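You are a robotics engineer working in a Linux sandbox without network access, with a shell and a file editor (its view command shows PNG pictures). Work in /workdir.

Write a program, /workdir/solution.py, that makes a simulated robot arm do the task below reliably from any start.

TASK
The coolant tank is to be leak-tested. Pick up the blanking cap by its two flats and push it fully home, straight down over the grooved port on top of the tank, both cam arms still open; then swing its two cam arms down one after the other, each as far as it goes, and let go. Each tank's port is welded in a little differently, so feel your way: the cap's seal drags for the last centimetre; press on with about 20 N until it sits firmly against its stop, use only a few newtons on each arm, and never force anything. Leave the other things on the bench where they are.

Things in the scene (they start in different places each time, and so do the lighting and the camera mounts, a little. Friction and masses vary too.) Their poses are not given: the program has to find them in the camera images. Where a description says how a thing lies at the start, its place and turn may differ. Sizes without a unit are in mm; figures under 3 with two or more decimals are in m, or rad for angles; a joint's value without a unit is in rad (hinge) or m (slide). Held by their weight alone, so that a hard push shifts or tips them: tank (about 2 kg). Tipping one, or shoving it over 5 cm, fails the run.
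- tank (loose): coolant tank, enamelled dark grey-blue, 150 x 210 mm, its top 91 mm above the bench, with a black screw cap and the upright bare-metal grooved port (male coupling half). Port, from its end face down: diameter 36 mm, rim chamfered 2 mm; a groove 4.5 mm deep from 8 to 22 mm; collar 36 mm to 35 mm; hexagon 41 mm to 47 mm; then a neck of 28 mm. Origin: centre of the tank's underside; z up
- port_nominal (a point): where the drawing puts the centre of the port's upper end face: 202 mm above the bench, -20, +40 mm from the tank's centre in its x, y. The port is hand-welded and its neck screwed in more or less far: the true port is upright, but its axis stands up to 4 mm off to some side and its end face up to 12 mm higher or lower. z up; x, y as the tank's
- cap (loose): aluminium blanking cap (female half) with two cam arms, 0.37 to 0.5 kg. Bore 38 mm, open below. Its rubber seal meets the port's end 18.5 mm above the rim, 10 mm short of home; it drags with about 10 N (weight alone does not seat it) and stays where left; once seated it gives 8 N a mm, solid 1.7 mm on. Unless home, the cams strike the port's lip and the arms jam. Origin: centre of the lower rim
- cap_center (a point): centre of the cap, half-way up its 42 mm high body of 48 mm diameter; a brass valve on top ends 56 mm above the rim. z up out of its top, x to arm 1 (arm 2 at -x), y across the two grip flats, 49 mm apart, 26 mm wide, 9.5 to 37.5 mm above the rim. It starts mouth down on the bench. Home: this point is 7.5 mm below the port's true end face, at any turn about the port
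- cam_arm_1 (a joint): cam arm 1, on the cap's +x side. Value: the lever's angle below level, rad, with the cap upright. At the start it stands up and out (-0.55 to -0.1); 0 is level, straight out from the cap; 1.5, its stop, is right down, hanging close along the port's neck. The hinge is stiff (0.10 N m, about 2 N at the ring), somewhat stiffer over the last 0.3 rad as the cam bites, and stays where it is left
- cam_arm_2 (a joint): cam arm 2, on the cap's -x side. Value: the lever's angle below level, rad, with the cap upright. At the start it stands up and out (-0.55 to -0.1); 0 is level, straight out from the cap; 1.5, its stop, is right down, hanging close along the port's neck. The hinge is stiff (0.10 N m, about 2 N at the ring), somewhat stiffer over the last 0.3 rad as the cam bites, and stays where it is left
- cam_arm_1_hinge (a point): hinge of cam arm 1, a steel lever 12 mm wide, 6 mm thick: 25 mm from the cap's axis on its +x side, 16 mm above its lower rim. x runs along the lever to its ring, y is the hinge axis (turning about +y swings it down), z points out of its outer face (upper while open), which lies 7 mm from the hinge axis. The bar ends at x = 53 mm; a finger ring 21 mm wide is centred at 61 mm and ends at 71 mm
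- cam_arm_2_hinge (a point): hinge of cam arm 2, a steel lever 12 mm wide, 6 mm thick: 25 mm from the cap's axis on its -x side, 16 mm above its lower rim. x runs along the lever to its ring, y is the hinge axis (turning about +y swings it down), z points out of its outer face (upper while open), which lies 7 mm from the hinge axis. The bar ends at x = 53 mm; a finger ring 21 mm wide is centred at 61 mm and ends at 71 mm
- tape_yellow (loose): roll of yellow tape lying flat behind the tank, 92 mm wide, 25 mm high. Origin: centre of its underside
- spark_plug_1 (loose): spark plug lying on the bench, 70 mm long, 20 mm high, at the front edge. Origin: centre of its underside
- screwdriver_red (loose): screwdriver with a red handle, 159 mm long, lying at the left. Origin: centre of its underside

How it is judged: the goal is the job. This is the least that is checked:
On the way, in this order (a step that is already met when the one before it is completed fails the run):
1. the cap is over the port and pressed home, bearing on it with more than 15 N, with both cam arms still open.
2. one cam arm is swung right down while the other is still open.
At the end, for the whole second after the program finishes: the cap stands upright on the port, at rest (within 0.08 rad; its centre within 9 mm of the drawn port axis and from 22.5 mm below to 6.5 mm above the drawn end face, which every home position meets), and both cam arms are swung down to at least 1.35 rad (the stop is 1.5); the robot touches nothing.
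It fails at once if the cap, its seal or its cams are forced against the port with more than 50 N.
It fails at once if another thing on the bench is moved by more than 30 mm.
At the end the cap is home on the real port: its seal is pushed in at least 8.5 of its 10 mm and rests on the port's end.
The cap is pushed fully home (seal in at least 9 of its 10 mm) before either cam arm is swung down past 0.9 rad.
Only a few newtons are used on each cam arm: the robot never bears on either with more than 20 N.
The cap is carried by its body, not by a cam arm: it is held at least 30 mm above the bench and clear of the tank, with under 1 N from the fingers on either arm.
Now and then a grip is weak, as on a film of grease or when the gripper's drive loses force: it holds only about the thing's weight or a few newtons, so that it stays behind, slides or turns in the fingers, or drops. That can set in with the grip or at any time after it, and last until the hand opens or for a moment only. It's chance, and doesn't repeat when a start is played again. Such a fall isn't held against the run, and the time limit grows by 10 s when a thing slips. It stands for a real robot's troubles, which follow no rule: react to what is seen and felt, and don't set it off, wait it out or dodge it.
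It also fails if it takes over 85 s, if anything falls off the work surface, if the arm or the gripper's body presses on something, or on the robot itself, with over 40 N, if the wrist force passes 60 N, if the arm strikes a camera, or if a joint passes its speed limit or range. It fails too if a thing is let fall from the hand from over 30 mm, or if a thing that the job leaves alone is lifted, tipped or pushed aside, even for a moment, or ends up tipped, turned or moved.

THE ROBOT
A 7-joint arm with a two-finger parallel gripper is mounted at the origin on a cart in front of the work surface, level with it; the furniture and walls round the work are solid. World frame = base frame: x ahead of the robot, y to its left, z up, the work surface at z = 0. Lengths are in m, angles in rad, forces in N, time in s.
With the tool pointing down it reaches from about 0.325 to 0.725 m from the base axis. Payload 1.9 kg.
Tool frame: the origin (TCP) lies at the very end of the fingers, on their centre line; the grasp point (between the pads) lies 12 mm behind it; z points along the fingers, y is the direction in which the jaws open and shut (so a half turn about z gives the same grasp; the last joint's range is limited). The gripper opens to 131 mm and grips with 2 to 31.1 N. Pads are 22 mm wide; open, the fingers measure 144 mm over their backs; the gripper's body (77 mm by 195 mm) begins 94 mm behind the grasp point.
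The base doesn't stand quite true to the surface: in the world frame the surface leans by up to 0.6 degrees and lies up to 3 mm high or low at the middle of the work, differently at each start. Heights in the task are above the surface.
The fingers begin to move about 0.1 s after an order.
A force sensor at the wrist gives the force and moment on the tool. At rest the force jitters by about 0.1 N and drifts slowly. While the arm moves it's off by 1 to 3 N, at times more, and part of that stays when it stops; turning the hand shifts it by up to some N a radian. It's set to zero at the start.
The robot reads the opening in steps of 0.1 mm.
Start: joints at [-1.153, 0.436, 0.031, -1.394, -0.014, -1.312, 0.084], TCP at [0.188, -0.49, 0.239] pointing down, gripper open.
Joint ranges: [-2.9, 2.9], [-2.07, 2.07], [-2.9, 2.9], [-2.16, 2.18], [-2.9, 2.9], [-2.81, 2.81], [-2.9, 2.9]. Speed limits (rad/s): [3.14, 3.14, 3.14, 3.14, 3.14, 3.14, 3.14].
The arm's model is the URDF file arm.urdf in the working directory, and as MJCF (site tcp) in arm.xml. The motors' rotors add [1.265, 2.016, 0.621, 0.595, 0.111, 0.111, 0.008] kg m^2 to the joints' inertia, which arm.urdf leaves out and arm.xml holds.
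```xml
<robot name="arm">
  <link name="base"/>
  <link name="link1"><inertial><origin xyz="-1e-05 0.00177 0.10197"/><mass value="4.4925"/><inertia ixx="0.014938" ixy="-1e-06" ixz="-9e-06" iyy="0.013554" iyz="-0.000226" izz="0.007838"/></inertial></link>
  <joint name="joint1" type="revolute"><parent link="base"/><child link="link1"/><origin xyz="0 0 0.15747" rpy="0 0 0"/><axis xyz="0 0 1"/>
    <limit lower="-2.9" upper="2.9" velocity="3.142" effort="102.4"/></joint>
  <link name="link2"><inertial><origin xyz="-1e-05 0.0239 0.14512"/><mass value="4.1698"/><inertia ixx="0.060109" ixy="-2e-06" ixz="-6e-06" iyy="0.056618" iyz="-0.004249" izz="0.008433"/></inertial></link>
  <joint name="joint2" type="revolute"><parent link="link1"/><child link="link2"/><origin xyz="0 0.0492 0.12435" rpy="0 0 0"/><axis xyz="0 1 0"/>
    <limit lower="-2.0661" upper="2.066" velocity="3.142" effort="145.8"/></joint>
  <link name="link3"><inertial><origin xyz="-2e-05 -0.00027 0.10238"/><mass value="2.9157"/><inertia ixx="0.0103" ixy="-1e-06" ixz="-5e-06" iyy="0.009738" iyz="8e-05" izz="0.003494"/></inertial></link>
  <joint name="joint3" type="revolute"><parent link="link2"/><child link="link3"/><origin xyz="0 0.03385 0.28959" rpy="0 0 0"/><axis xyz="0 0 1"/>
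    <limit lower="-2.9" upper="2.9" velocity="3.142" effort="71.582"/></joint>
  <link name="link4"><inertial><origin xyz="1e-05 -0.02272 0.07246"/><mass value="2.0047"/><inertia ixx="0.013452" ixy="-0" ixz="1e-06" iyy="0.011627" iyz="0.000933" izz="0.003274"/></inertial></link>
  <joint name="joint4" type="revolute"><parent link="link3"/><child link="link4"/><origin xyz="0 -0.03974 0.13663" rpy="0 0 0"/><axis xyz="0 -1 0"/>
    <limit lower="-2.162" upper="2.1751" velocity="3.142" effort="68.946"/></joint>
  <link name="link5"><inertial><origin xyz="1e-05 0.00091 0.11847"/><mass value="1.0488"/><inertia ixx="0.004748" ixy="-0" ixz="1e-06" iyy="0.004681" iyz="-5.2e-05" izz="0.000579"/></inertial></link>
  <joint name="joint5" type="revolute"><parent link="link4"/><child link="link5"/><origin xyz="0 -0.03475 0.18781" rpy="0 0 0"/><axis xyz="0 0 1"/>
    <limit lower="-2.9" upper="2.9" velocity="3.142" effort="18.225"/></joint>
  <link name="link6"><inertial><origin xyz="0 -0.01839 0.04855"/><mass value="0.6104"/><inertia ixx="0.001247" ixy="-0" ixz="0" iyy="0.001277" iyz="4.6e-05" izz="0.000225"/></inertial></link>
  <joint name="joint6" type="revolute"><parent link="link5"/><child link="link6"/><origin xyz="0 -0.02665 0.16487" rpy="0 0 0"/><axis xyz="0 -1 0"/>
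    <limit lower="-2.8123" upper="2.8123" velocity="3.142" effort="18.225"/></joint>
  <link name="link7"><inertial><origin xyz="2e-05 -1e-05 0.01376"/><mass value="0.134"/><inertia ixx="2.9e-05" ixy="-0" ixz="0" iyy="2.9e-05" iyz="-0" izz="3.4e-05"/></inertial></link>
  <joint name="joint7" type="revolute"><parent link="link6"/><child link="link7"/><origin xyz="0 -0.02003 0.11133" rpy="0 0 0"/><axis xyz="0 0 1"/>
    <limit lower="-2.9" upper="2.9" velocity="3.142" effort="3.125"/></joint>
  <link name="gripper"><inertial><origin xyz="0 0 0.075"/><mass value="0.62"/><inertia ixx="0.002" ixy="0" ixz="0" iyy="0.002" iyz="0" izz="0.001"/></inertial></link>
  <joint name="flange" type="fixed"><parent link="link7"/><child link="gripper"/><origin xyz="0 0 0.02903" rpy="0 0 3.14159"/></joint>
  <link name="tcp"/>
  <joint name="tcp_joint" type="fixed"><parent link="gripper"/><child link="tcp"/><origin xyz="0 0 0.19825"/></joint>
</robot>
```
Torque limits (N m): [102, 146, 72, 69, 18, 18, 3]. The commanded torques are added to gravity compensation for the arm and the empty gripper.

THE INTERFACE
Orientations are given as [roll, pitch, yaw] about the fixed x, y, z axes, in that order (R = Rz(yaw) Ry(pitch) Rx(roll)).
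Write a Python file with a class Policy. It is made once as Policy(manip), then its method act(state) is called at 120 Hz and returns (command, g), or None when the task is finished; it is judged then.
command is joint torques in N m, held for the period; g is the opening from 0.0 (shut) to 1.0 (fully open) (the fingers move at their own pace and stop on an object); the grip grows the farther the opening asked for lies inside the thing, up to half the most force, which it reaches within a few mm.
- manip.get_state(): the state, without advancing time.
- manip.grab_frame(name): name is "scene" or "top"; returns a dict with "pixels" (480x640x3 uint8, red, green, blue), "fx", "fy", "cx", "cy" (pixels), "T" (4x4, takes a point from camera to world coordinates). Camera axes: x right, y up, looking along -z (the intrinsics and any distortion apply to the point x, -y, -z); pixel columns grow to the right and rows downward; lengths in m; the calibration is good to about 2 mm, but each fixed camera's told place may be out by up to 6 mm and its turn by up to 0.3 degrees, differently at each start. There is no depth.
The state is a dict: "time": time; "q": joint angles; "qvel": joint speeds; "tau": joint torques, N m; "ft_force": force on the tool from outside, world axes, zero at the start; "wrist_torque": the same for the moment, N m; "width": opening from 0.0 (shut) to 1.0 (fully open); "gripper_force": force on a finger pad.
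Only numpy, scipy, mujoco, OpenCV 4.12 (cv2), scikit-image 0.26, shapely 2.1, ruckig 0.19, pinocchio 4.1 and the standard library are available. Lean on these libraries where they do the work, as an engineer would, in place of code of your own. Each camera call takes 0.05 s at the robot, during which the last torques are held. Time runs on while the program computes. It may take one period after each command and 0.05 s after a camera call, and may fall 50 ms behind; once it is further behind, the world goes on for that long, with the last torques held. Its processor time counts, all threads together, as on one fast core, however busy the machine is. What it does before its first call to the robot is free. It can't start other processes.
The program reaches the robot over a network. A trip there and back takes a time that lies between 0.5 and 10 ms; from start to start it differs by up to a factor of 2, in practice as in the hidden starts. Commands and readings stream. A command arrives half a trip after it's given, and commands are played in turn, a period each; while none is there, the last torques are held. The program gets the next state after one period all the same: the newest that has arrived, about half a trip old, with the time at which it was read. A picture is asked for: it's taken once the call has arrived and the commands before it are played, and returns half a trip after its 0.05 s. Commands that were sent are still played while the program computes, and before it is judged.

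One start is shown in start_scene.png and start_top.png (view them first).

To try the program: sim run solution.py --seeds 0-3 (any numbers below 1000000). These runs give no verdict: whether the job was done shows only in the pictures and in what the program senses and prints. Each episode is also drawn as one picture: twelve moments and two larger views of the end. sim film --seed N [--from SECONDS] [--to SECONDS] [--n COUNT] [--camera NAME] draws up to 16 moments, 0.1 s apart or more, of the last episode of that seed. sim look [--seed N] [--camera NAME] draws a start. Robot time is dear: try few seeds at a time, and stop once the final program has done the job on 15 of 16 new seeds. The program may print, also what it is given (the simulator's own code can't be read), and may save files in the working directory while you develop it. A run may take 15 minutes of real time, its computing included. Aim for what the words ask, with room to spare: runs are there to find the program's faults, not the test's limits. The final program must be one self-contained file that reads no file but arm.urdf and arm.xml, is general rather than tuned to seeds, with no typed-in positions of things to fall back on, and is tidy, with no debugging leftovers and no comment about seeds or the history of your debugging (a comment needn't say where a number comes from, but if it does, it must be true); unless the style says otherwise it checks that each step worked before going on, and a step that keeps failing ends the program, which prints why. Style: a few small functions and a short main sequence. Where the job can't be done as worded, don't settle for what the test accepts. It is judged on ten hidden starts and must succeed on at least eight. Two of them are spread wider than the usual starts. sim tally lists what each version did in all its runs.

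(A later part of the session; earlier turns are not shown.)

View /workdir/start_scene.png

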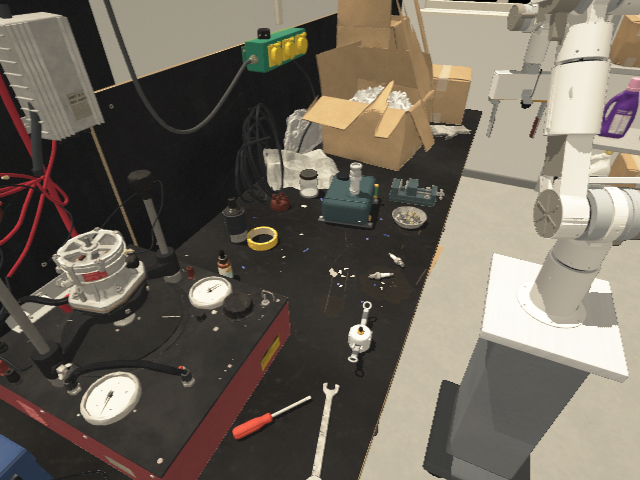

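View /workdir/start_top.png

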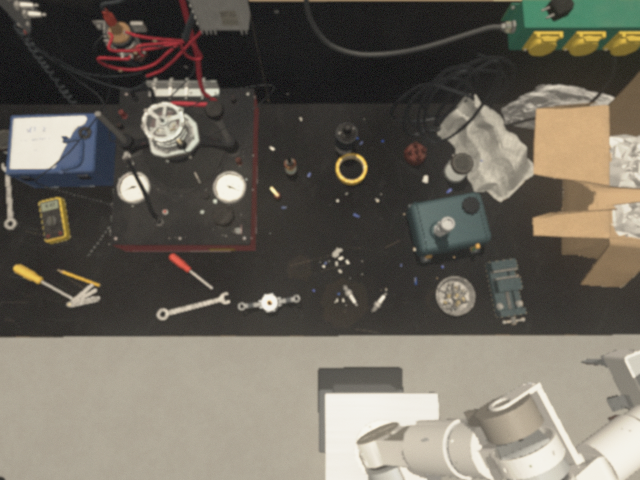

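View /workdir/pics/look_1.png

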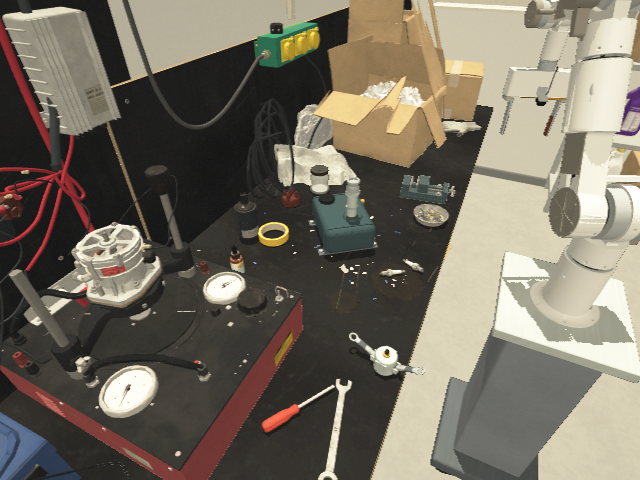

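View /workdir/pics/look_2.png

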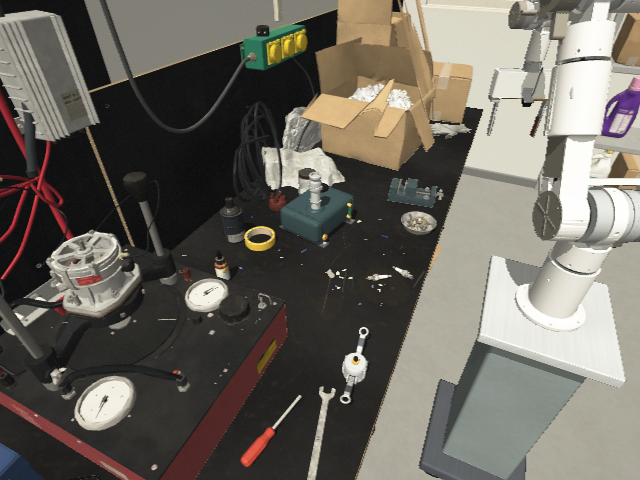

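```bash
cd /workdir; mkdir -p dev data; cat > dev/grab.py <<'E'
import numpy as np, pickle, os, glob
class Policy:
    def __init__(s, m):
        s.m=m
    def act(s, st):
        n=len(glob.glob('/workdir/data/f*.pkl'))
        d={k:[s.m.grab_frame(k) for _ in range(2)] for k in ('scene','top')}
        d['st']=st
        pickle.dump(d,open('/workdir/data/f%02d.pkl'%n,'wb'))
        print(n,{k:v for k,v in st.items()})
        for k in ('scene','top'): print({a:b for a,b in d[k][0].items() if a!='pixels'})
        return None
E
time sim run dev/grab.py --seeds 0-1; ls data pics; sim tally
```

```text
seed 0: ran (1.52 s)
  peaks (forces smoothed over 0.04 s; joint_speed as a share of its limit): {'wrist_N': 0.8, 'joint_speed': 0.03}
  printed:
    0 {'time': 0.0, 'q': array([-1.15327861,  0.4448187 ,  0.03260609, -1.40017207, -0.01188074,
           -1.3123498 ,  0.08372518]), 'qvel': array([-7.26130707e-04, -3.01120981e-04, -5.97416965e-04, -2.37615982e-05,
            3.39547460e-04,  1.11158577e-03,  1.11525690e-04]), 'tau': array([ -0.1338016 , -24.40057463,  -1.48525934,   9.02062313,
            -0.63974554,  -0.02558122,   0.05562673]), 'ft_force': array([0., 0., 0.]), 'wrist_torque': array([-0.00377467, -0.00244159, -0.0056777 ]), 'gripper_force': 0.0, 'width': 0.9996951684194482}
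    {'fx': 380.1946760495243, 'fy': 380.1946760495243, 'cx': 321.80100450367917, 'cy': 239.49244158027528, 'T': array([[-0.92620307,  0.21866458, -0.30713786,  0.26039719],
           [-0.37643013, -0.58207048,  0.72075954,  0.83159901],
           [-0.0211713 ,  0.78318564,  0.62142741,  0.72724203],
           [ 0.        ,  0.        ,  0.        ,  1.        ]])}
    {'fx': 487.1988573067661, 'fy': 487.1988573067661, 'cx': 319.15908465887185, 'cy': 242.2154410815357, 'T': array([[ 0.00258074,  0.98212291, -0.18822307,  0.33794448],
           [-0.99999168,  0.00193981, -0.00358932,  0.17210305],
           [-0.00316004,  0.18823077,  0.98211974,  1.4313826 ],
           [ 0.        ,  0.        ,  0.        ,  1.        ]])}
seed 1: ran (1.52 s)
  peaks (forces smoothed over 0.04 s; joint_speed as a share of its limit): {'wrist_N': 0.8, 'joint_speed': 0.03}
  printed:
    0 {'time': 0.0, 'q': array([-1.153401  ,  0.44485688,  0.03248276, -1.40017942, -0.01195091,
           -1.31229475,  0.08369145]), 'qvel': array([-6.20403877e-04, -3.32132514e-05,  7.76936277e-04,  6.01115987e-04,
            4.29922294e-04,  5.63976311e-04,  3.18733628e-04]), 'tau': array([ 1.28564081e-01, -2.44031003e+01, -1.33278117e+00,  9.08102253e+00,
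           -5.58429269e-01, -7.11724738e-03,  5.47822775e-02]), 'ft_force': array([0., 0., 0.]), 'wrist_torque': array([ 0.00560281, -0.01281896,  0.00379262]), 'gripper_force': 0.0, 'width': 0.9996951684194482}
    {'fx': 380.1946760495243, 'fy': 380.1946760495243, 'cx': 321.80100450367917, 'cy': 239.49244158027528, 'T': array([[-0.90480816,  0.26887572, -0.33019395,  0.28244102],
           [-0.42580233, -0.56434834,  0.70725055,  0.8544178 ],
           [ 0.0038181 ,  0.78052342,  0.62511489,  0.72537595],
           [ 0.        ,  0.        ,  0.        ,  1.        ]])}
    {'fx': 487.1988573067661, 'fy': 487.1988573067661, 'cx': 319.15908465887185, 'cy': 242.2154410815357, 'T': array([[-0.01902909,  0.98756194, -0.15607471,  0.34927202],
           [-0.99980968, -0.0181243 ,  0.0072183 ,  0.17015954],
           [ 0.00429978,  0.15618237,  0.98771888,  1.42588671],
           [ 0.        ,  0.        ,  0.        ,  1.        ]])}
2 run
data:
f00.pkl

pics:
look_1.png
look_2.png
version 1, dev/grab.py: 2 runs, on seeds 0-1; peak wrist force 1 N, highest fall 0 mm, largest shift of a thing to be left alone 4 mm
The program as it stands hasn't run.

real	0m4.151s
user	0m0.026s
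sys	0m0.000s
```

```bash
cd /workdir; rm data/*; cat > dev/grab.py <<'E'
import numpy as np, pickle
class Policy:
    def __init__(s, m):
        s.m=m
    def act(s, st):
        d={k:[s.m.grab_frame(k) for _ in range(2)] for k in ('scene','top')}
        d['st']=st
        n='%05d'%int(abs(d['top'][0]['T'][0,3])*1e7%1e5)
        pickle.dump(d,open('/workdir/data/f%s.pkl'%n,'wb'))
        print('file',n, list(d['top'][0].keys()))
        return None
E
sim run dev/grab.py --seeds 0-15 > dev/grab.log; grep -E "seed|file" dev/grab.log | paste - - | awk '{gsub(":","",$2); print $2,$7}' | while read s n; do mv data/f$n.pkl data/s$s.pkl; done; ls data; tail -5 dev/grab.log
cat > dev/mont.py <<'E'
import pickle,cv2,numpy as np
def proj(f,p):
    c=(np.linalg.inv(f['T'])@np.r_[p,1])[:3]
    return np.array([f['cx']+f['fx']*c[0]/-c[2], f['cy']+f['fy']*-c[1]/-c[2]])
ims=[];ims2=[]
for s in range(16):
    d=pickle.load(open(f'data/s{s}.pkl','rb'))
    ims.append(d['top'][0]['pixels'][130:350,180:540]); ims2.append(d['scene'][0]['pixels'][140:440,220:480])
for n,I in (('top',ims),('scene',ims2)):
    M=np.vstack([np.hstack(I[i*4:i*4+4]) for i in range(4)])
    cv2.imwrite(f'pics/m_{n}.png',M[...,::-1])
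E
python dev/mont.py
```

View /workdir/pics/m_top.png

View /workdir/pics/m_scene.png

```text
s0.pkl
s1.pkl
s10.pkl
s11.pkl
s12.pkl
s13.pkl
s14.pkl
s15.pkl
s2.pkl
s3.pkl
s4.pkl
s5.pkl
s6.pkl
s7.pkl
s8.pkl
s9.pkl
seed 15: ran (1.53 s)
  peaks (forces smoothed over 0.04 s; joint_speed as a share of its limit): {'wrist_N': 0.82, 'joint_speed': 0.03}
  printed:
    file 50436 ['pixels', 'fx', 'fy', 'cx', 'cy', 'T']
16 run
```

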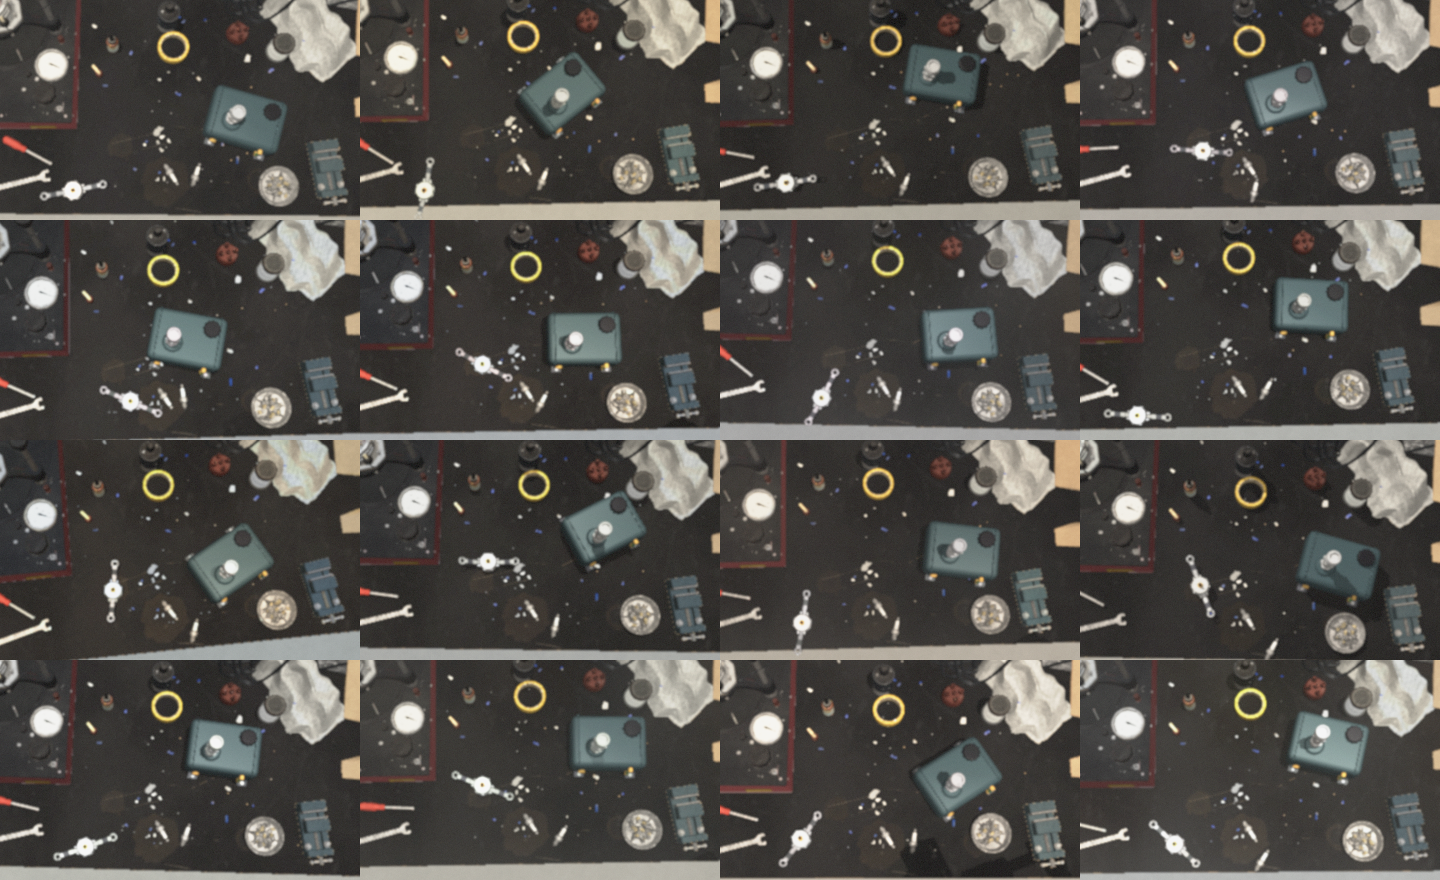

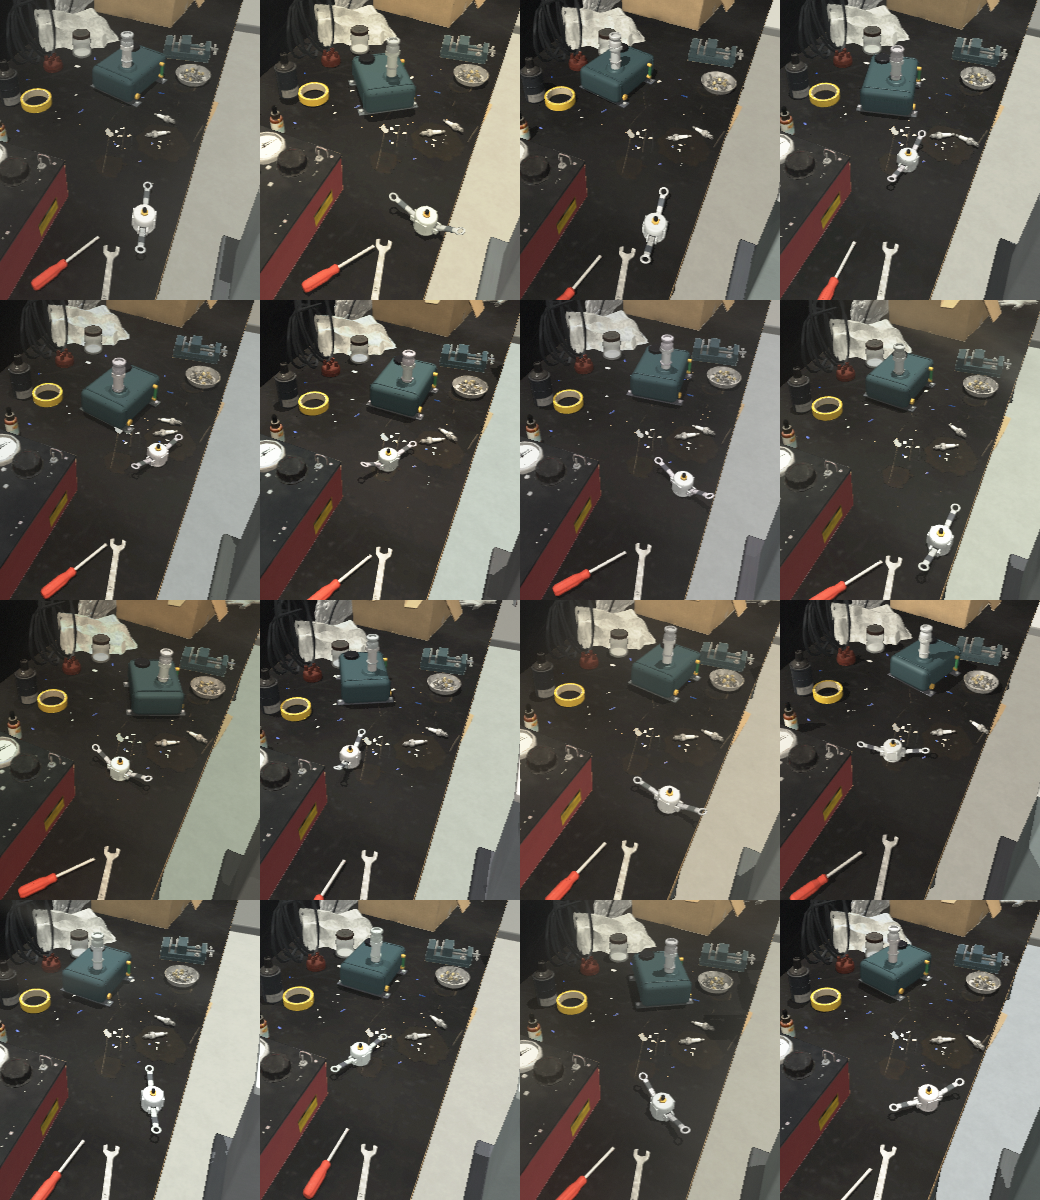

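```bash
cd /workdir; cat > dev/zoom.py <<'E'
import pickle,cv2,numpy as np
def z(im,c,r,k): return cv2.resize(im[c[1]-r:c[1]+r,c[0]-r:c[0]+r],None,fx=k,fy=k,interpolation=cv2.INTER_CUBIC)
rows=[]
for s,cs,ct,ps,pt in [(0,(364,355),(253,320),(347,190),(420,245)),(1,(386,358),(244,320),(352,205),(382,228)),(2,(355,365),(246,313),(315,195),(395,202))]:
    d=pickle.load(open(f'data/s{s}.pkl','rb'))
    S=d['scene'][0]['pixels'];T=d['top'][0]['pixels']
    rows.append(np.hstack([z(S,cs,48,4),z(T,ct,48,4),z(S,ps,48,4),z(T,pt,48,4)]))
    for k in ('scene','top'):
        print(k,(d[k][0]['pixels'].astype(float)-d[k][1]['pixels']).std())
cv2.imwrite('pics/z.png',np.vstack(rows)[...,::-1])
E
python dev/zoom.py
```

View /workdir/pics/z.png

```text
scene 1.4437617346106448
top 2.8242896723266635
scene 1.466728399870432
top 2.9463865401150744
scene 1.8509160507272597
top 3.320314512969161
```

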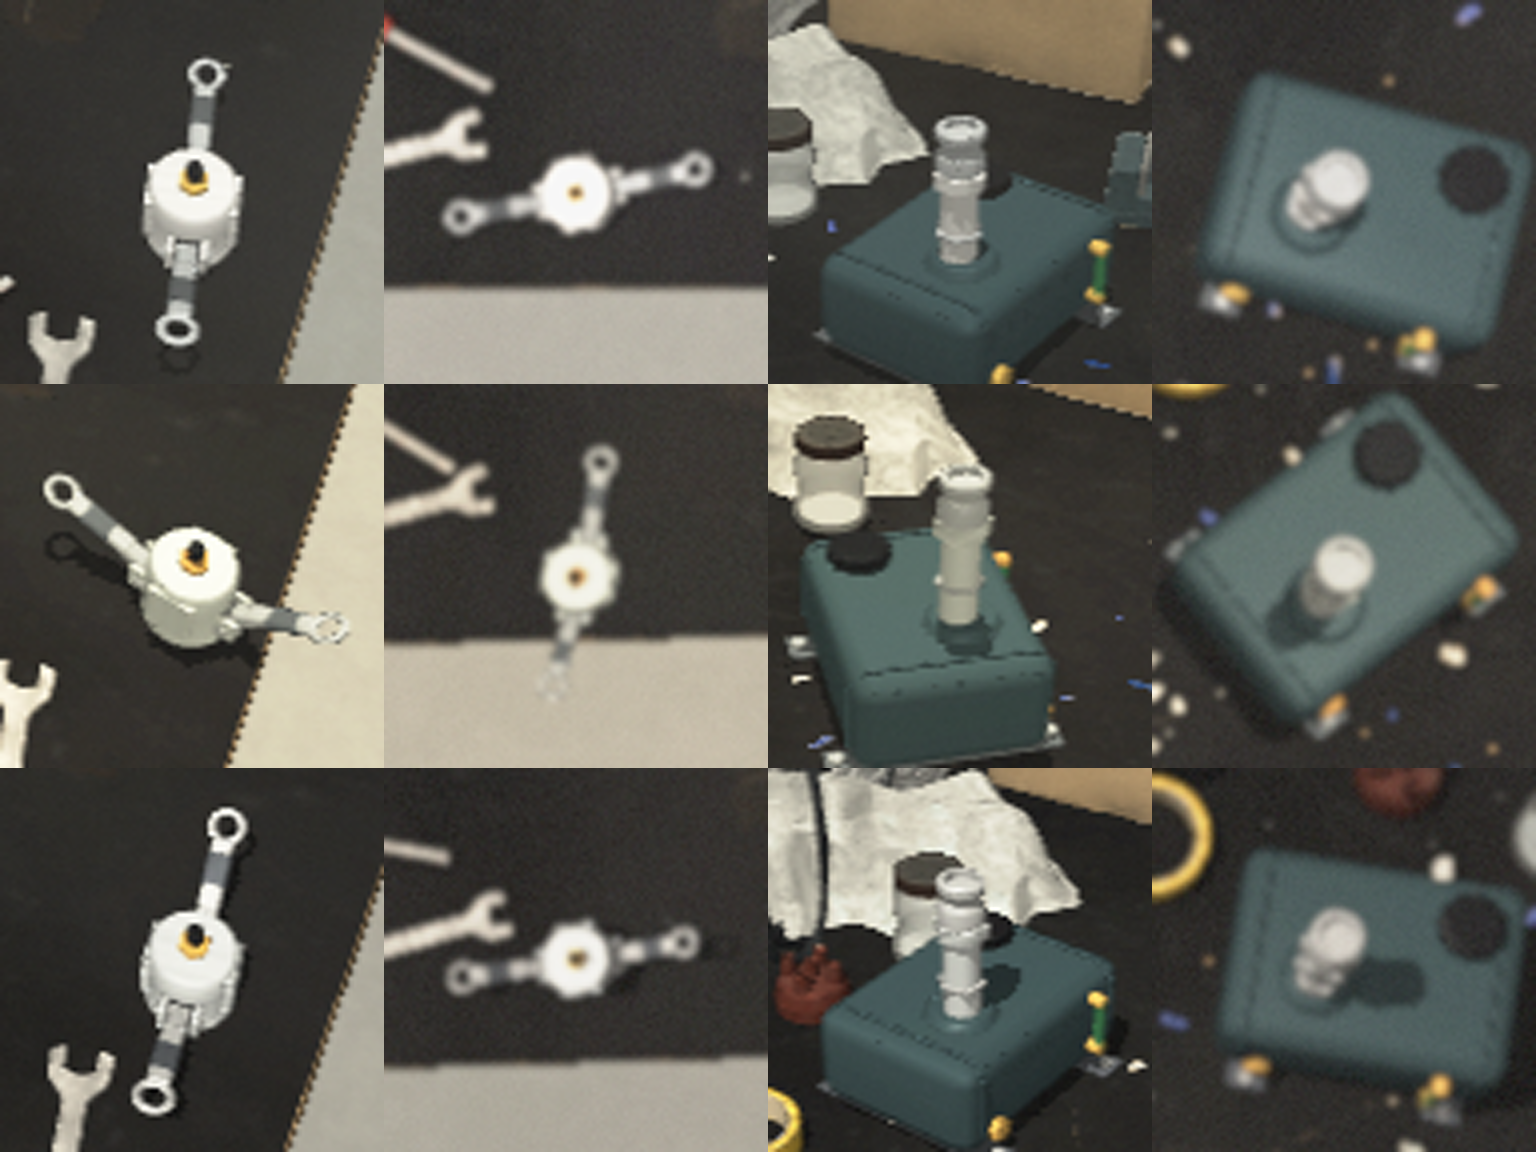

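```bash
cd /workdir; cat > dev/vis.py <<'E'
import pickle,cv2,numpy as np,time
def project(f,p):
    c=(np.asarray(p)-f['T'][:3,3])@f['T'][:3,:3]
    return np.stack([f['cx']-f['fx']*c[...,0]/c[...,2], f['cy']+f['fy']*c[...,1]/c[...,2]],-1)
def ray(f,uv):
    return f['T'][:3,:3]@[(uv[0]-f['cx'])/f['fx'],-(uv[1]-f['cy'])/f['fy'],-1]
def tri(fs,uvs):
    A=0;b=0
    for f,uv in zip(fs,uvs):
        d=ray(f,uv);d/=np.linalg.norm(d);P=np.eye(3)-np.outer(d,d);A=A+P;b=b+P@f['T'][:3,3]
    return np.linalg.solve(A,b)
def load(s): 
    d=pickle.load(open(f'/workdir/data/s{s}.pkl','rb'));return d['top'][0],d['scene'][0]
E
cat > dev/a.py <<'E'
from vis import *
T,S=load(0)
a=cv2.resize(T['pixels'][60:340,400:640],None,fx=3,fy=3,interpolation=cv2.INTER_CUBIC)
b=cv2.resize(S['pixels'][0:280,280:580],None,fx=3,fy=3,interpolation=cv2.INTER_CUBIC)
cv2.imwrite('../pics/z.png',np.hstack([a,b])[...,::-1])
E
cd dev; python a.py
```

View /workdir/pics/z.png

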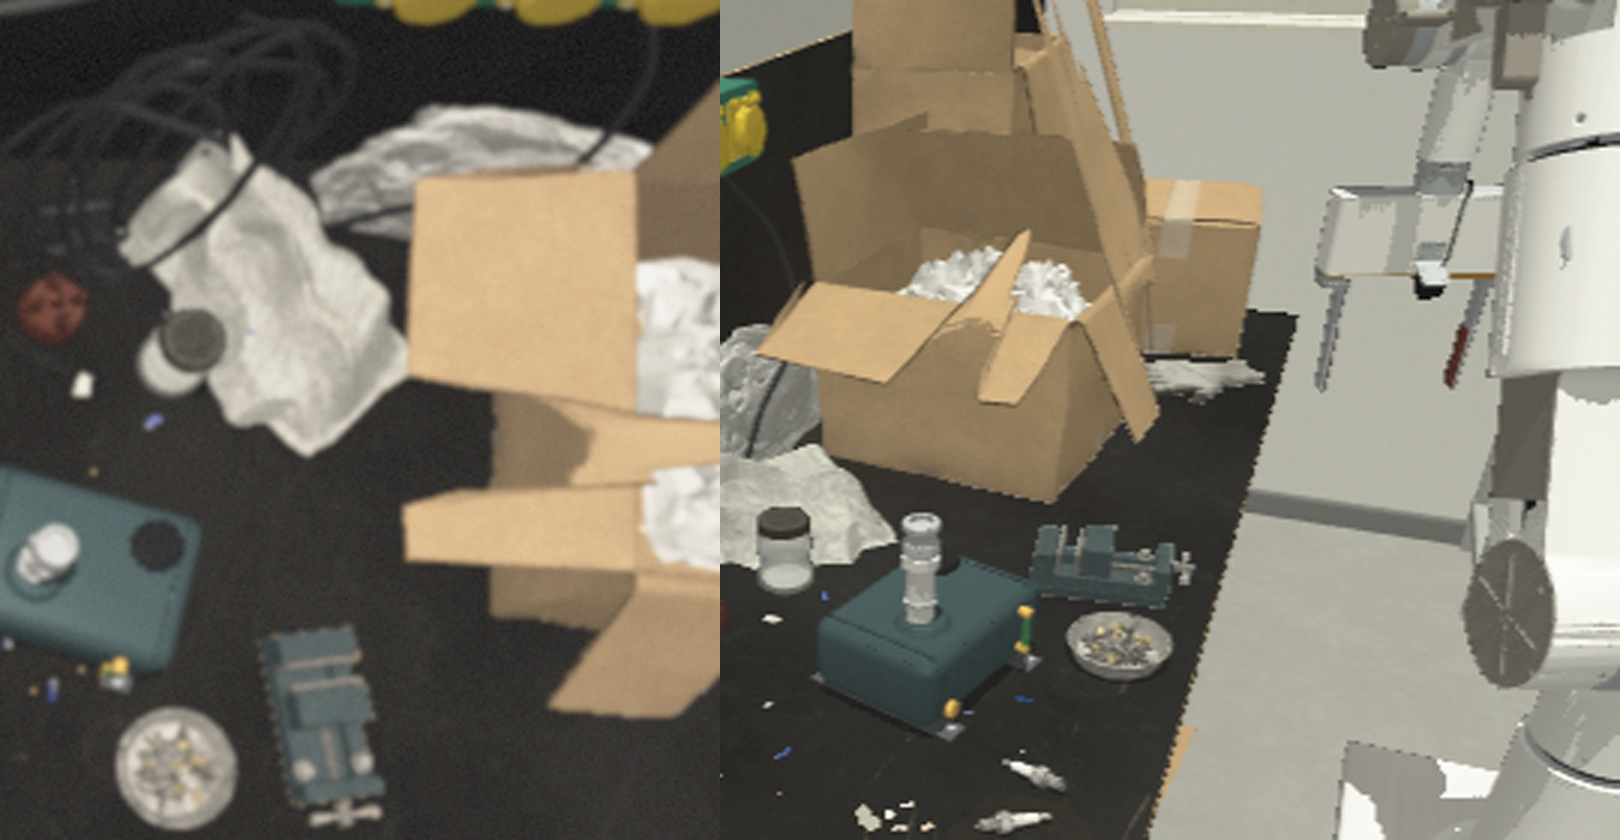

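```bash
cd /workdir/dev; cat > a.py <<'E'
from vis import *
T,S=load(0)
for a,b in [((408,375),(885,381)),((418,180),(760,355)),((405,560),(1015,402)),((550,708),(1138,440)),((52,545),(921,522))]:
    print(tri([T,S],[(400+(a[0]-1)/3,60+(a[1]-1)/3),(280+(b[0]-721)/3,(b[1]-1)/3)]).round(3))
for s in (0,4,8,11,6,2):
    T,S=load(s)
    from skimage import color
    lab=cv2.cvtColor(cv2.GaussianBlur(T['pixels'],(0,0),1),cv2.COLOR_RGB2LAB)
    cv2.imwrite(f'/tmp/l{s}.png',np.hstack([T['pixels'][130:350,180:540,::-1]]+[cv2.cvtColor(np.clip((lab[130:350,180:540,k]-128.)*8+128,0,255).astype('u1'),8) for k in (1,2)]))
cv2.imwrite('../pics/z.png',np.vstack([cv2.imread(f'/tmp/l{s}.png') for s in (0,4,8,11,6,2)]))
E
python a.py
```

View /workdir/pics/z.png

```text
[ 0.725 -0.393  0.201]
[ 0.903 -0.416  0.203]
[ 0.561 -0.375  0.205]
[ 0.442 -0.538  0.106]
[ 0.571 -0.075  0.205]
```

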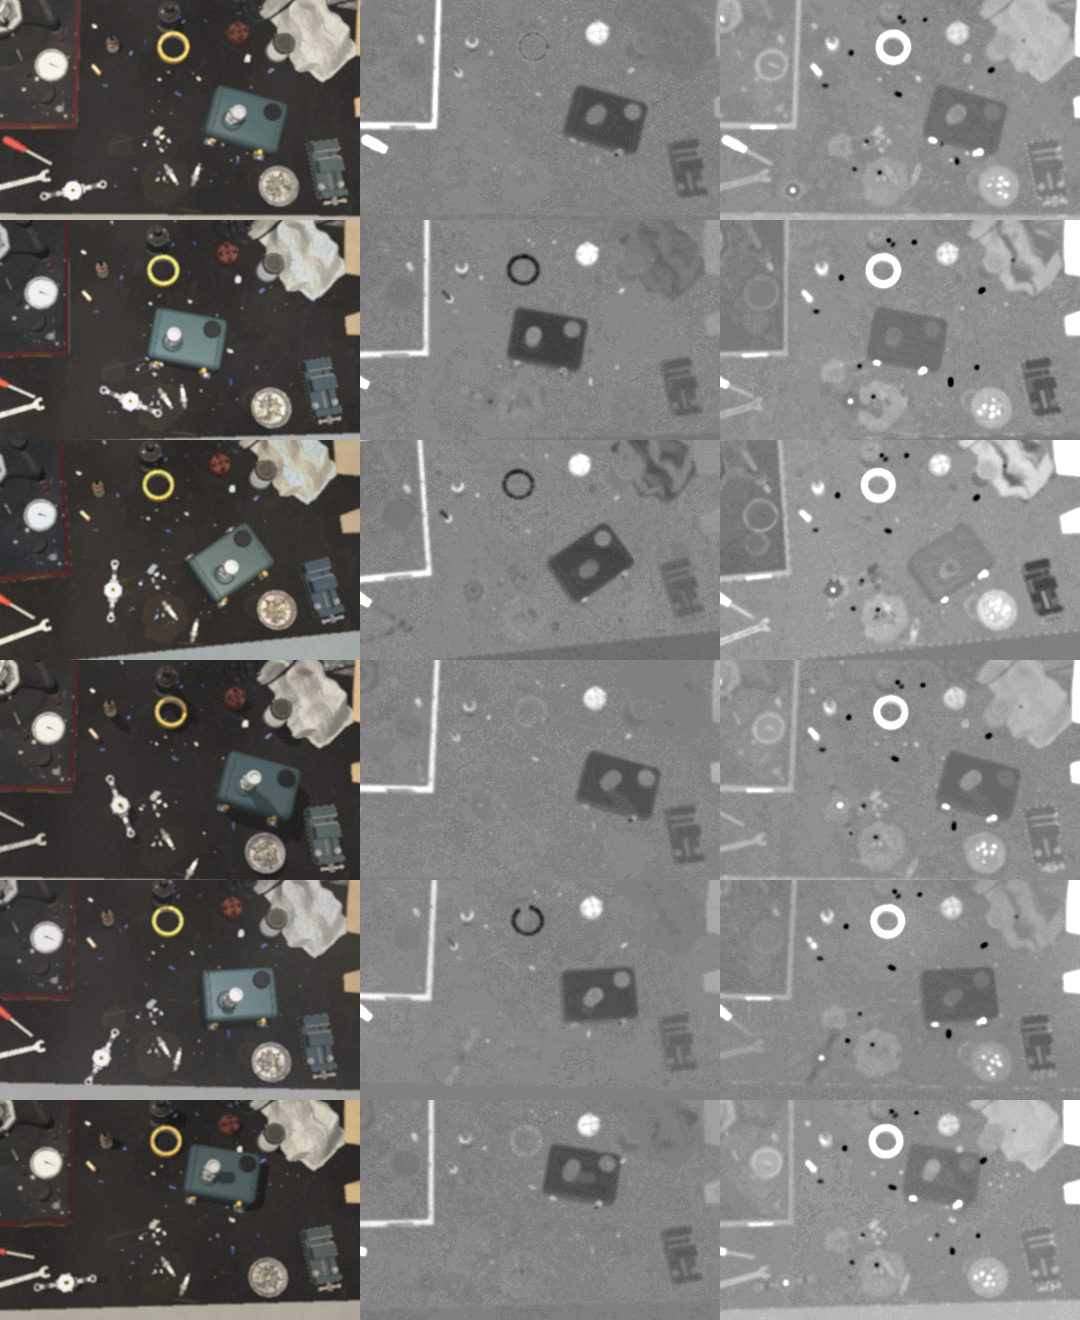

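```bash
cd /workdir/dev; cat > per.py <<'E'
import cv2, numpy as np
PORT_Z, PORT_R = 0.202, 0.018
TANK_TOP=0.091
CAP_TOP, CAP_R = 0.042, 0.024
BENCH = (0.24, 0.84, -0.40, 0.56)

class Failed(Exception): pass

def heading(angle):
    return np.array([np.cos(angle), np.sin(angle), 0.0])

def grid(x0, x1, y0, y1, z, step):
    x, y = np.meshgrid(np.arange(x0, x1, step), np.arange(y0, y1, step), indexing="ij")
    return np.dstack([x, y, np.full_like(x, z)])

def sample(frame, points):
    """The frame's colours at a 2-D array of world points."""
    c = (points - frame["T"][:3, 3]) @ frame["T"][:3, :3]
    u = frame["cx"] - frame["fx"] * c[..., 0] / c[..., 2]
    v = frame["cy"] + frame["fy"] * c[..., 1] / c[..., 2]
    return cv2.remap(frame["pixels"], u.astype("f4"), v.astype("f4"), cv2.INTER_LINEAR)

def along_ray(frame, point, z):
    eye = frame["T"][:3, 3]
    return eye + (point - eye) * (z - eye[2]) / (point[2] - eye[2])

def largest_blob(mask):
    n, labels, stats, _ = cv2.connectedComponentsWithStats(mask.astype("u1"))
    if n < 2:
        raise Failed("nothing seen")
    return labels == 1 + stats[1:, cv2.CC_STAT_AREA].argmax()

def find_port(frame):
    points = grid(*BENCH, PORT_Z, 0.0015)
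    view = sample(frame, points)
    green = cv2.GaussianBlur(cv2.cvtColor(view.astype("f4") / 255, cv2.COLOR_RGB2Lab)[..., 1], (0, 0), 2)
    teal = green < np.median(green) - 4
    tank = largest_blob(cv2.morphologyEx(teal.astype("u1"), cv2.MORPH_OPEN, np.ones((13, 13))))
    outline = np.zeros(tank.shape, "u1")
    cv2.fillConvexPoly(outline, cv2.convexHull(cv2.findNonZero(tank.astype("u1"))), 1)
    red = view[..., 0]
    level = (np.median(red[tank]) + np.percentile(red[outline > 0], 98)) / 2
    port = points[largest_blob((red > level) & (outline > 0))]
    away = port.mean(0) - frame["T"][:3, 3]
    away = heading(np.arctan2(away[1], away[0]))
    depth = port @ away
    face = port[depth > np.percentile(depth, 99) + 0.001 - PORT_R]
    return face.mean(0) - away * 4 * PORT_R / (3 * np.pi), tank.sum()*1.5**2, len(port)*1.5**2

def cap_template(yaw, step):
    """Brightness of the open cap from above, and where it is compared."""
    x, y = np.mgrid[-0.104:0.1041:step, -0.104:0.1041:step]
    u, v = abs(x * np.cos(yaw) + y * np.sin(yaw)), abs(y * np.cos(yaw) - x * np.sin(yaw))
    r, ring = np.hypot(u, v), np.hypot(u - 0.083, v)
    shade = np.select([r < 0.006, r < CAP_R+0.001, ring < 0.005, ring < 0.0105, (v < 0.006) & (u < 0.08)], [0.5, 1, 0.1, 0.7, 0.6])
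    mask = (r < 0.036) | ((v < 0.016) & (u < 0.1))
    return cv2.GaussianBlur(shade.astype("f4"), (0, 0), 0.002 / step), mask.astype("f4")

def match_cap(frame, points, step, yaws):
    view = sample(frame, points).mean(2, dtype="f4")
    best = (-1,)
    for yaw in yaws:
        template, mask = cap_template(yaw, step)
        score = np.nan_to_num(cv2.matchTemplate(view, template, cv2.TM_CCOEFF_NORMED, mask=mask), posinf=0)
        i, j = np.unravel_index(score.argmax(), score.shape)
        if score[i, j] > best[0]:
            best = score[i, j], points[i + len(template) // 2, j + len(template) // 2], yaw
    return best

def find_cap(frame):
    s0, p, yaw = match_cap(frame, grid(0.15,0.88,-0.45,0.6, CAP_TOP, 0.004), 0.004, np.arange(0, np.pi, 0.1))
    near = grid(p[0] - 0.112, p[0] + 0.112, p[1] - 0.112, p[1] + 0.112, CAP_TOP, 0.001)
    return match_cap(frame, near, 0.001, yaw + np.arange(-0.08, 0.081, 0.02))+(s0,)
E
cat > a.py <<'E'
from vis import *
from per import *
cv2.setNumThreads(1)
tiles=[]
for s in range(16):
    T,S=load(s)
    t=time.time();p,a,b=find_port(T);t1=time.time();sc,c,yaw,s0=find_cap(T);t2=time.time()
    print(s,p.round(4),int(a),int(b),c.round(4),round(yaw,2),round(sc,2),round(s0,2),round(t1-t,2),round(t2-t1,2))
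    row=[]
    for f in (T,S):
      for q,r in ((p,.018),(c,.024)):
        uv=project(f,q);o=uv.astype(int)-36
        im=cv2.resize(f['pixels'][o[1]:o[1]+72,o[0]:o[0]+72],None,fx=2.5,fy=2.5,interpolation=cv2.INTER_CUBIC)
        pts=[q+r*heading(a) for a in np.arange(0,6.28,.5)]
        if r>.02: pts+=[q+k*heading(yaw) for k in (-.083,.083)]
        for x in pts:
            cv2.circle(im,tuple(((project(f,x)-o+.5)*2.5-.5).round().astype(int)),1,(255,0,0),-1)
        row.append(im)
    tiles.append(np.hstack(row))
cv2.imwrite('../pics/z.png',np.vstack([np.hstack(tiles[i:i+2]) for i in range(0,16,2)])[...,::-1])
E
python a.py
```

View /workdir/pics/z.png

```text
0 [ 0.5765 -0.0782  0.202 ] 20657 1649 [0.381 0.364 0.042] 1.78 0.93 0.86 0.12 0.23
1 [5.853e-01 3.000e-04 2.020e-01] 20457 1080 [0.352 0.374 0.042] 2.96 0.78 0.74 0.01 0.22
2 [ 0.6769 -0.035   0.202 ] 18927 1563 [0.389 0.384 0.042] 1.7 0.94 0.89 0.01 0.23
3 [0.5972 0.0046 0.202 ] 20115 1021 [0.471 0.216 0.042] 1.48 0.92 0.87 0.02 0.23
4 [0.5711 0.0688 0.202 ] 20628 1050 [0.412 0.187 0.042] 1.14 0.93 0.88 0.01 0.23
5 [ 0.5432 -0.0381  0.202 ] 20223 1050 [0.501 0.212 0.042] 1.06 0.92 0.86 0.01 0.23
6 [ 0.5531 -0.0966  0.202 ] 19784 1068 [0.388 0.261 0.042] 2.68 0.89 0.86 0.01 0.24
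7 [ 0.6331 -0.0769  0.202 ] 20306 999 [0.349 0.372 0.042] 1.48 0.94 0.89 0.01 0.23
8 [ 0.5044 -0.0763  0.202 ] 20715 1107 [0.495 0.241 0.042] 2.98 0.92 0.87 0.01 0.22
9 [ 0.6335 -0.0969  0.202 ] 19786 1053 [0.57  0.216 0.042] 1.56 0.88 0.84 0.01 0.23
10 [ 0.5717 -0.1192  0.202 ] 20009 1113 [0.388 0.314 0.042] 2.98 0.89 0.84 0.01 0.23
11 [ 0.5627 -0.1242  0.202 ] 19734 1521 [0.507 0.222 0.042] 0.38 0.93 0.9 0.01 0.23
12 [ 0.6498 -0.0433  0.202 ] 20470 1116 [0.372 0.309 0.042] 1.94 0.91 0.85 0.01 0.23
13 [ 0.6306 -0.0972  0.202 ] 20227 1095 [0.54  0.224 0.042] 1.18 0.92 0.86 0.01 0.23
14 [ 0.5542 -0.0803  0.202 ] 20520 1325 [0.414 0.336 0.042] 2.54 0.92 0.86 0.01 0.23
15 [ 0.664  -0.0976  0.202 ] 19903 1134 [0.388 0.301 0.042] 0.84 0.92 0.84 0.01 0.22
```

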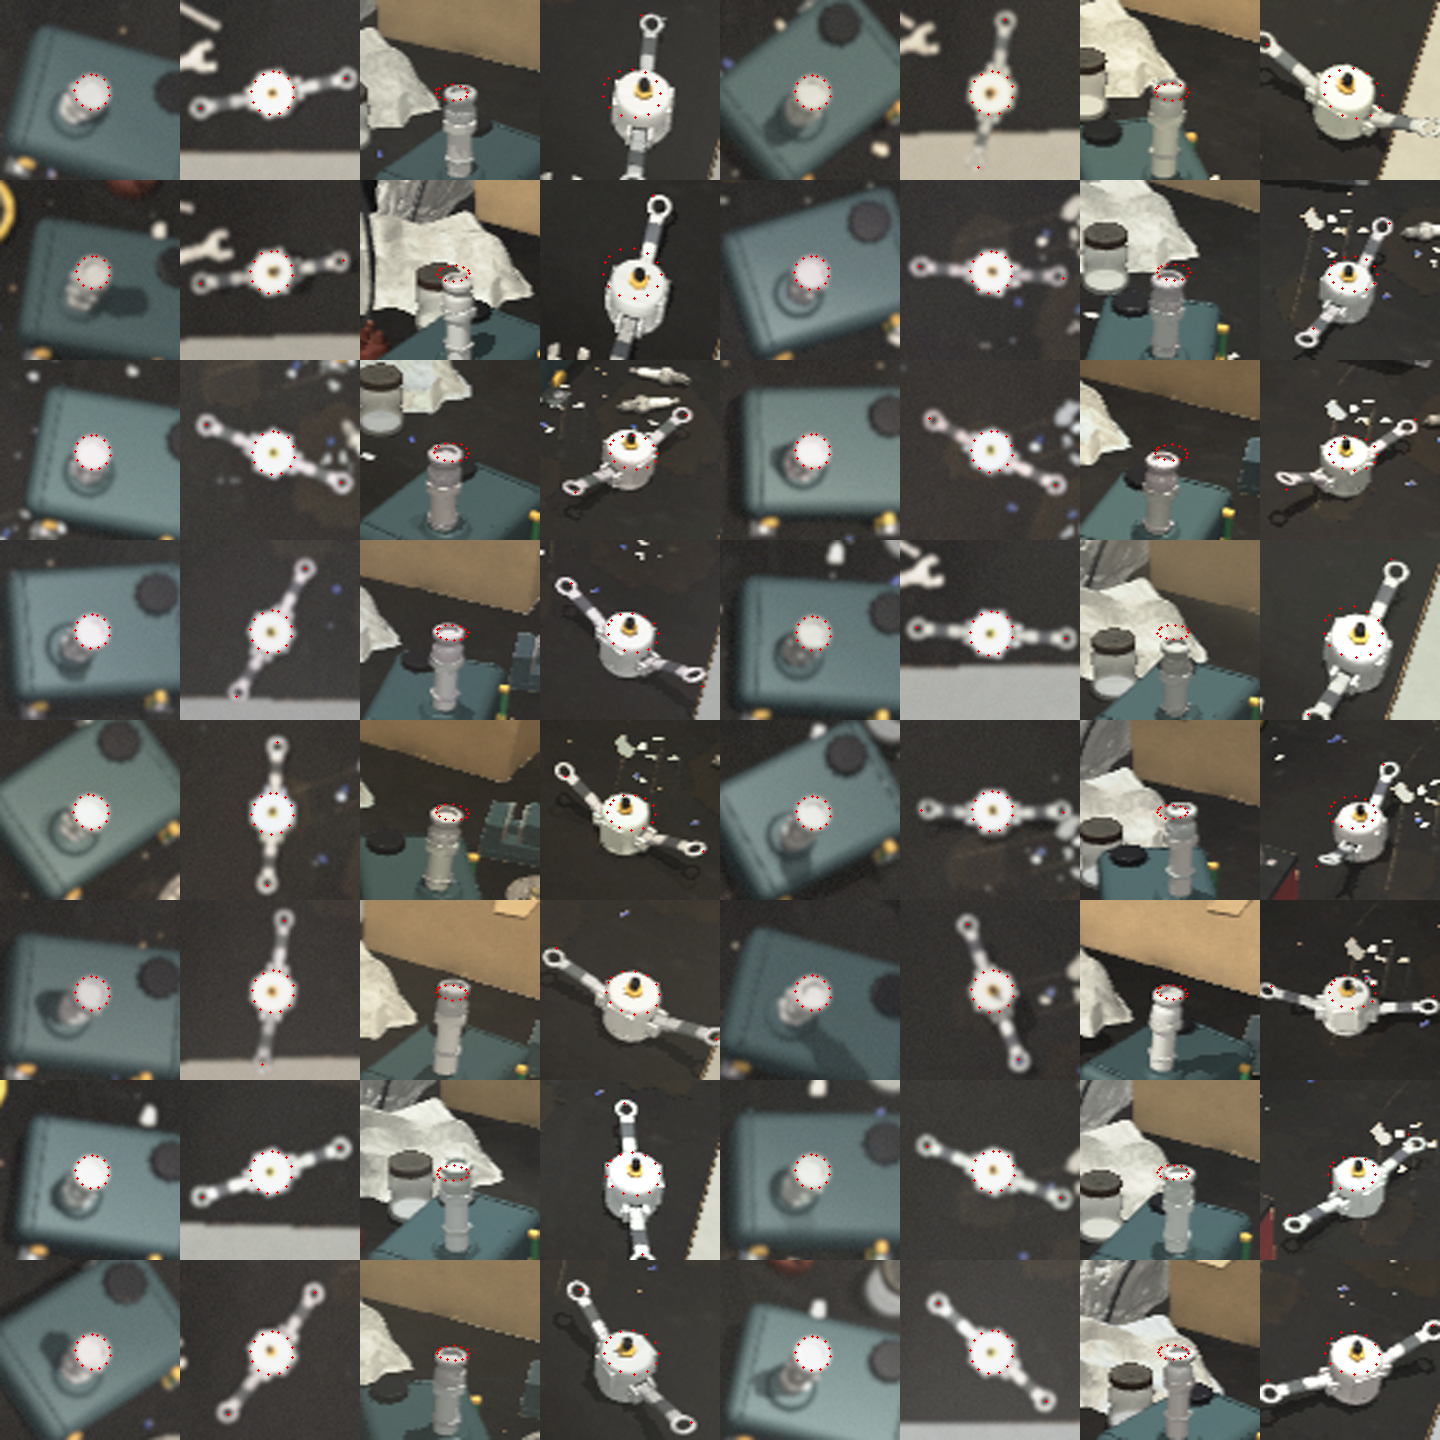

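```bash
cd /workdir/dev; cat > t1.py <<'E'
import sys; sys.path.insert(0,'/workdir/dev')
import numpy as np, mujoco, pickle
from scipy.spatial.transform import Rotation
E
cat per.py >> t1.py; cat >> t1.py <<'E'
DT=1/120
def pose(yaw,tilt=0): return Rotation.from_euler('xyz',[np.pi+tilt,0,yaw])
class Arm:
    def __init__(s):
        s.m=mujoco.MjModel.from_xml_path('arm.xml'); s.d=mujoco.MjData(s.m); s.qr=None
    def kin(s,q):
        s.d.qpos[:]=q; mujoco.mj_kinematics(s.m,s.d); mujoco.mj_comPos(s.m,s.d)
        J=np.zeros((6,7)); mujoco.mj_jacSite(s.m,s.d,J[:3],J[3:],0)
        return s.d.site_xpos[0].copy(),s.d.site_xmat[0].reshape(3,3).copy(),J
    def sense(s,st):
        s.st=st; s.p,s.R,s.J=s.kin(st['q'])
        if s.qr is None:
            s.qr=st['q'].copy(); s.vr=np.zeros(7); s.I=np.zeros(7); s.goal=np.r_[s.p,np.arctan2(s.R[1,0],s.R[0,0]),0]; s.w=.131
            s.qr=s.ik(s.ik(s.qr))
    def ik(s,q):
        p,R,J=s.kin(q)
        e=np.r_[s.goal[:3]-p,(pose(*s.goal[3:])*Rotation.from_matrix(R).inv()).as_rotvec()]
        J[:,2]=0
        return q+J.T@np.linalg.solve(J@J.T+1e-5*np.eye(6),e)
    def torque(s):
        q=s.ik(s.ik(s.qr)); v=(q-s.qr)/DT; a=(v-s.vr)/DT; s.qr,s.vr=q,v
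        s.d.qpos[:]=s.st['q']; s.d.qvel[:]=0; mujoco.mj_forward(s.m,s.d)
        M=np.zeros((7,7)); mujoco.mj_fullM(s.m,s.d,M)
        e=q-v*DT*1.5-s.st['q']; W=20
        s.I+=M@(W*W*e)*DT*4
        s.tau=M@(a+W*W*e+1.6*W*(v-s.st['qvel']))+s.I
        return s.tau
def move(a,goal,T):
    g0=a.goal.copy(); n=int(T/DT)
    for i in range(1,n+1):
        u=i/n; a.goal=g0+(np.array(goal)-g0)*u**3*(10-15*u+6*u*u); yield
def wait(T):
    for _ in range(int(T/DT)): yield
class Policy:
    def __init__(s,m):
        s.m=m; s.a=Arm(); s.job=s.run(); s.log=[]
    def run(s):
        a=s.a
        port=find_port(s.m.grab_frame('top'))[0]; print(port,a.goal)
        yaw=a.goal[3]+1.1
        yield from wait(.3)
        yield from move(a,[*port[:2],.25,yaw,0],2.5)
        a.w=.008
        yield from wait(1.5)
        s.fr=[s.m.grab_frame('scene')]
        yield from move(a,[*port[:2],.222,yaw,0],.7)
        yield from wait(.3)
        f0=a.st['ft_force'][2]
        while a.st['ft_force'][2]-f0<4 and a.goal[2]>.18:
            a.goal[2]-=.012*DT; yield
        z=a.p[2]; print('z',z,a.st['time'])
        yield from move(a,[*port[:2],z+.008,yaw,0],.5)
        a.w=.07
        yield from wait(1)
        yield from move(a,[*port[:2],z-.016,yaw,0],.8)
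        for k in range(2):
            yield from wait(.5)
            f0=a.st['ft_force'].copy()
            while np.linalg.norm(a.st['ft_force']-f0)<1 and a.w>.03:
                a.w-=.02*DT; yield
            print(a.st['time'],a.st['width']*131,a.w,a.st['ft_force']-f0,a.st['gripper_force'],a.p)
            a.w=.07
            yield from wait(.6)
            if k==0: yield from move(a,a.goal+[0,0,0,1.57,0],1.5)
        s.fr+=[s.m.grab_frame('scene')]
        yield from move(a,a.goal+[0,0,.08,0,0],1)
        a.w=0
        yield from move(a,[.42,.35,.2,a.goal[3],0],2)
        yield from wait(.5)
        s.fr+=[s.m.grab_frame('scene')]
        yield from move(a,a.goal+[0,0,0,-1.57,0],1.2)
        yield from wait(.5)
        s.fr+=[s.m.grab_frame('scene')]
    def act(s,st):
        s.a.sense(st)
        try: next(s.job)
        except StopIteration:
            pickle.dump((s.log,s.fr),open('/workdir/data/t1.pkl','wb')); return None
        tau=s.a.torque(); a=s.a
        s.log.append(dict(st,p=a.p,goal=a.goal.copy(),qr=a.qr,cmd=tau,w=a.w,I=a.I.copy(),vr=a.vr))
        return tau,a.w/.131
E
cat > plot.py <<'E'
import cv2,numpy as np
def plot(t,panels,fn='/workdir/pics/plot.png',W=1500,H=170):
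    cols=[(0,0,220),(0,160,0),(220,0,0),(0,150,200),(200,0,200),(150,150,0),(0,0,0)]
    out=[]
    for name,Y in panels:
        Y=np.asarray(Y,float).reshape(len(t),-1); im=np.full((H,W,3),255,'u1')
        lo,hi=Y.min(),Y.max(); hi+=1e-9
        X=lambda x:60+(x-t[0])/(t[-1]-t[0])*(W-70); V=lambda y:H-12-(y-lo)/(hi-lo)*(H-24)
        st=1 if t[-1]-t[0]<40 else 2
        for x in range(int(t[0])+1,int(t[-1])+1,st):
            cv2.line(im,(int(X(x)),0),(int(X(x)),H),(225,)*3); cv2.putText(im,str(x),(int(X(x)),H-2),0,.35,(0,0,0))
        for y in np.linspace(lo,hi,5):
            cv2.line(im,(60,int(V(y))),(W,int(V(y))),(225,)*3); cv2.putText(im,'%.4g'%y,(0,int(V(y))+4),0,.35,(0,0,0))
        for k in range(Y.shape[1]): cv2.polylines(im,[np.c_[X(t),V(Y[:,k])].astype('i4')],False,cols[k%7],1)
        cv2.putText(im,name,(70,14),0,.5,(0,0,0)); out.append(im)
    cv2.imwrite(fn,np.vstack(out))
E
cd ..; python - <<'E'
import mujoco; print(mujoco.mj_fullM.__doc__)
E
sim run dev/t1.py --seeds 0
```

```text
mj_fullM(m: mujoco._structs.MjModel, d: mujoco._structs.MjData, dst: typing.Annotated[numpy.typing.NDArray[numpy.float64], "[m, n]", "flags.writeable", "flags.c_contiguous"]) -> None

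Convert sparse inertia matrix into full (i.e. dense) matrix.

seed 0: ran (23.07 s, 0.07 s of it while the program computed)
  peaks (forces smoothed over 0.04 s; joint_speed as a share of its limit): {'wrist_N': 4.45, 'joint_speed': 0.79}
  printed:
    [ 0.57650329 -0.07814576  0.202     ] [ 0.18754814 -0.48695621  0.23141379 -1.20432135  0.        ]
    z 0.20684422256861923 6.8667
    11.6667 35.22085048010973 0.029999999999999756 [0.07608443 0.55267887 0.24463476] 15.550070195167791 [ 0.57653458 -0.07769717  0.19072597]
    15.775 42.907940862673364 0.03983333333333321 [-0.87757241  0.41151395  0.41601436] 0.47979919239878654 [ 0.57610109 -0.07805611  0.19071254]
seed 0 drawn, picture: /workdir/pics/film_19_0.png
1 run
```

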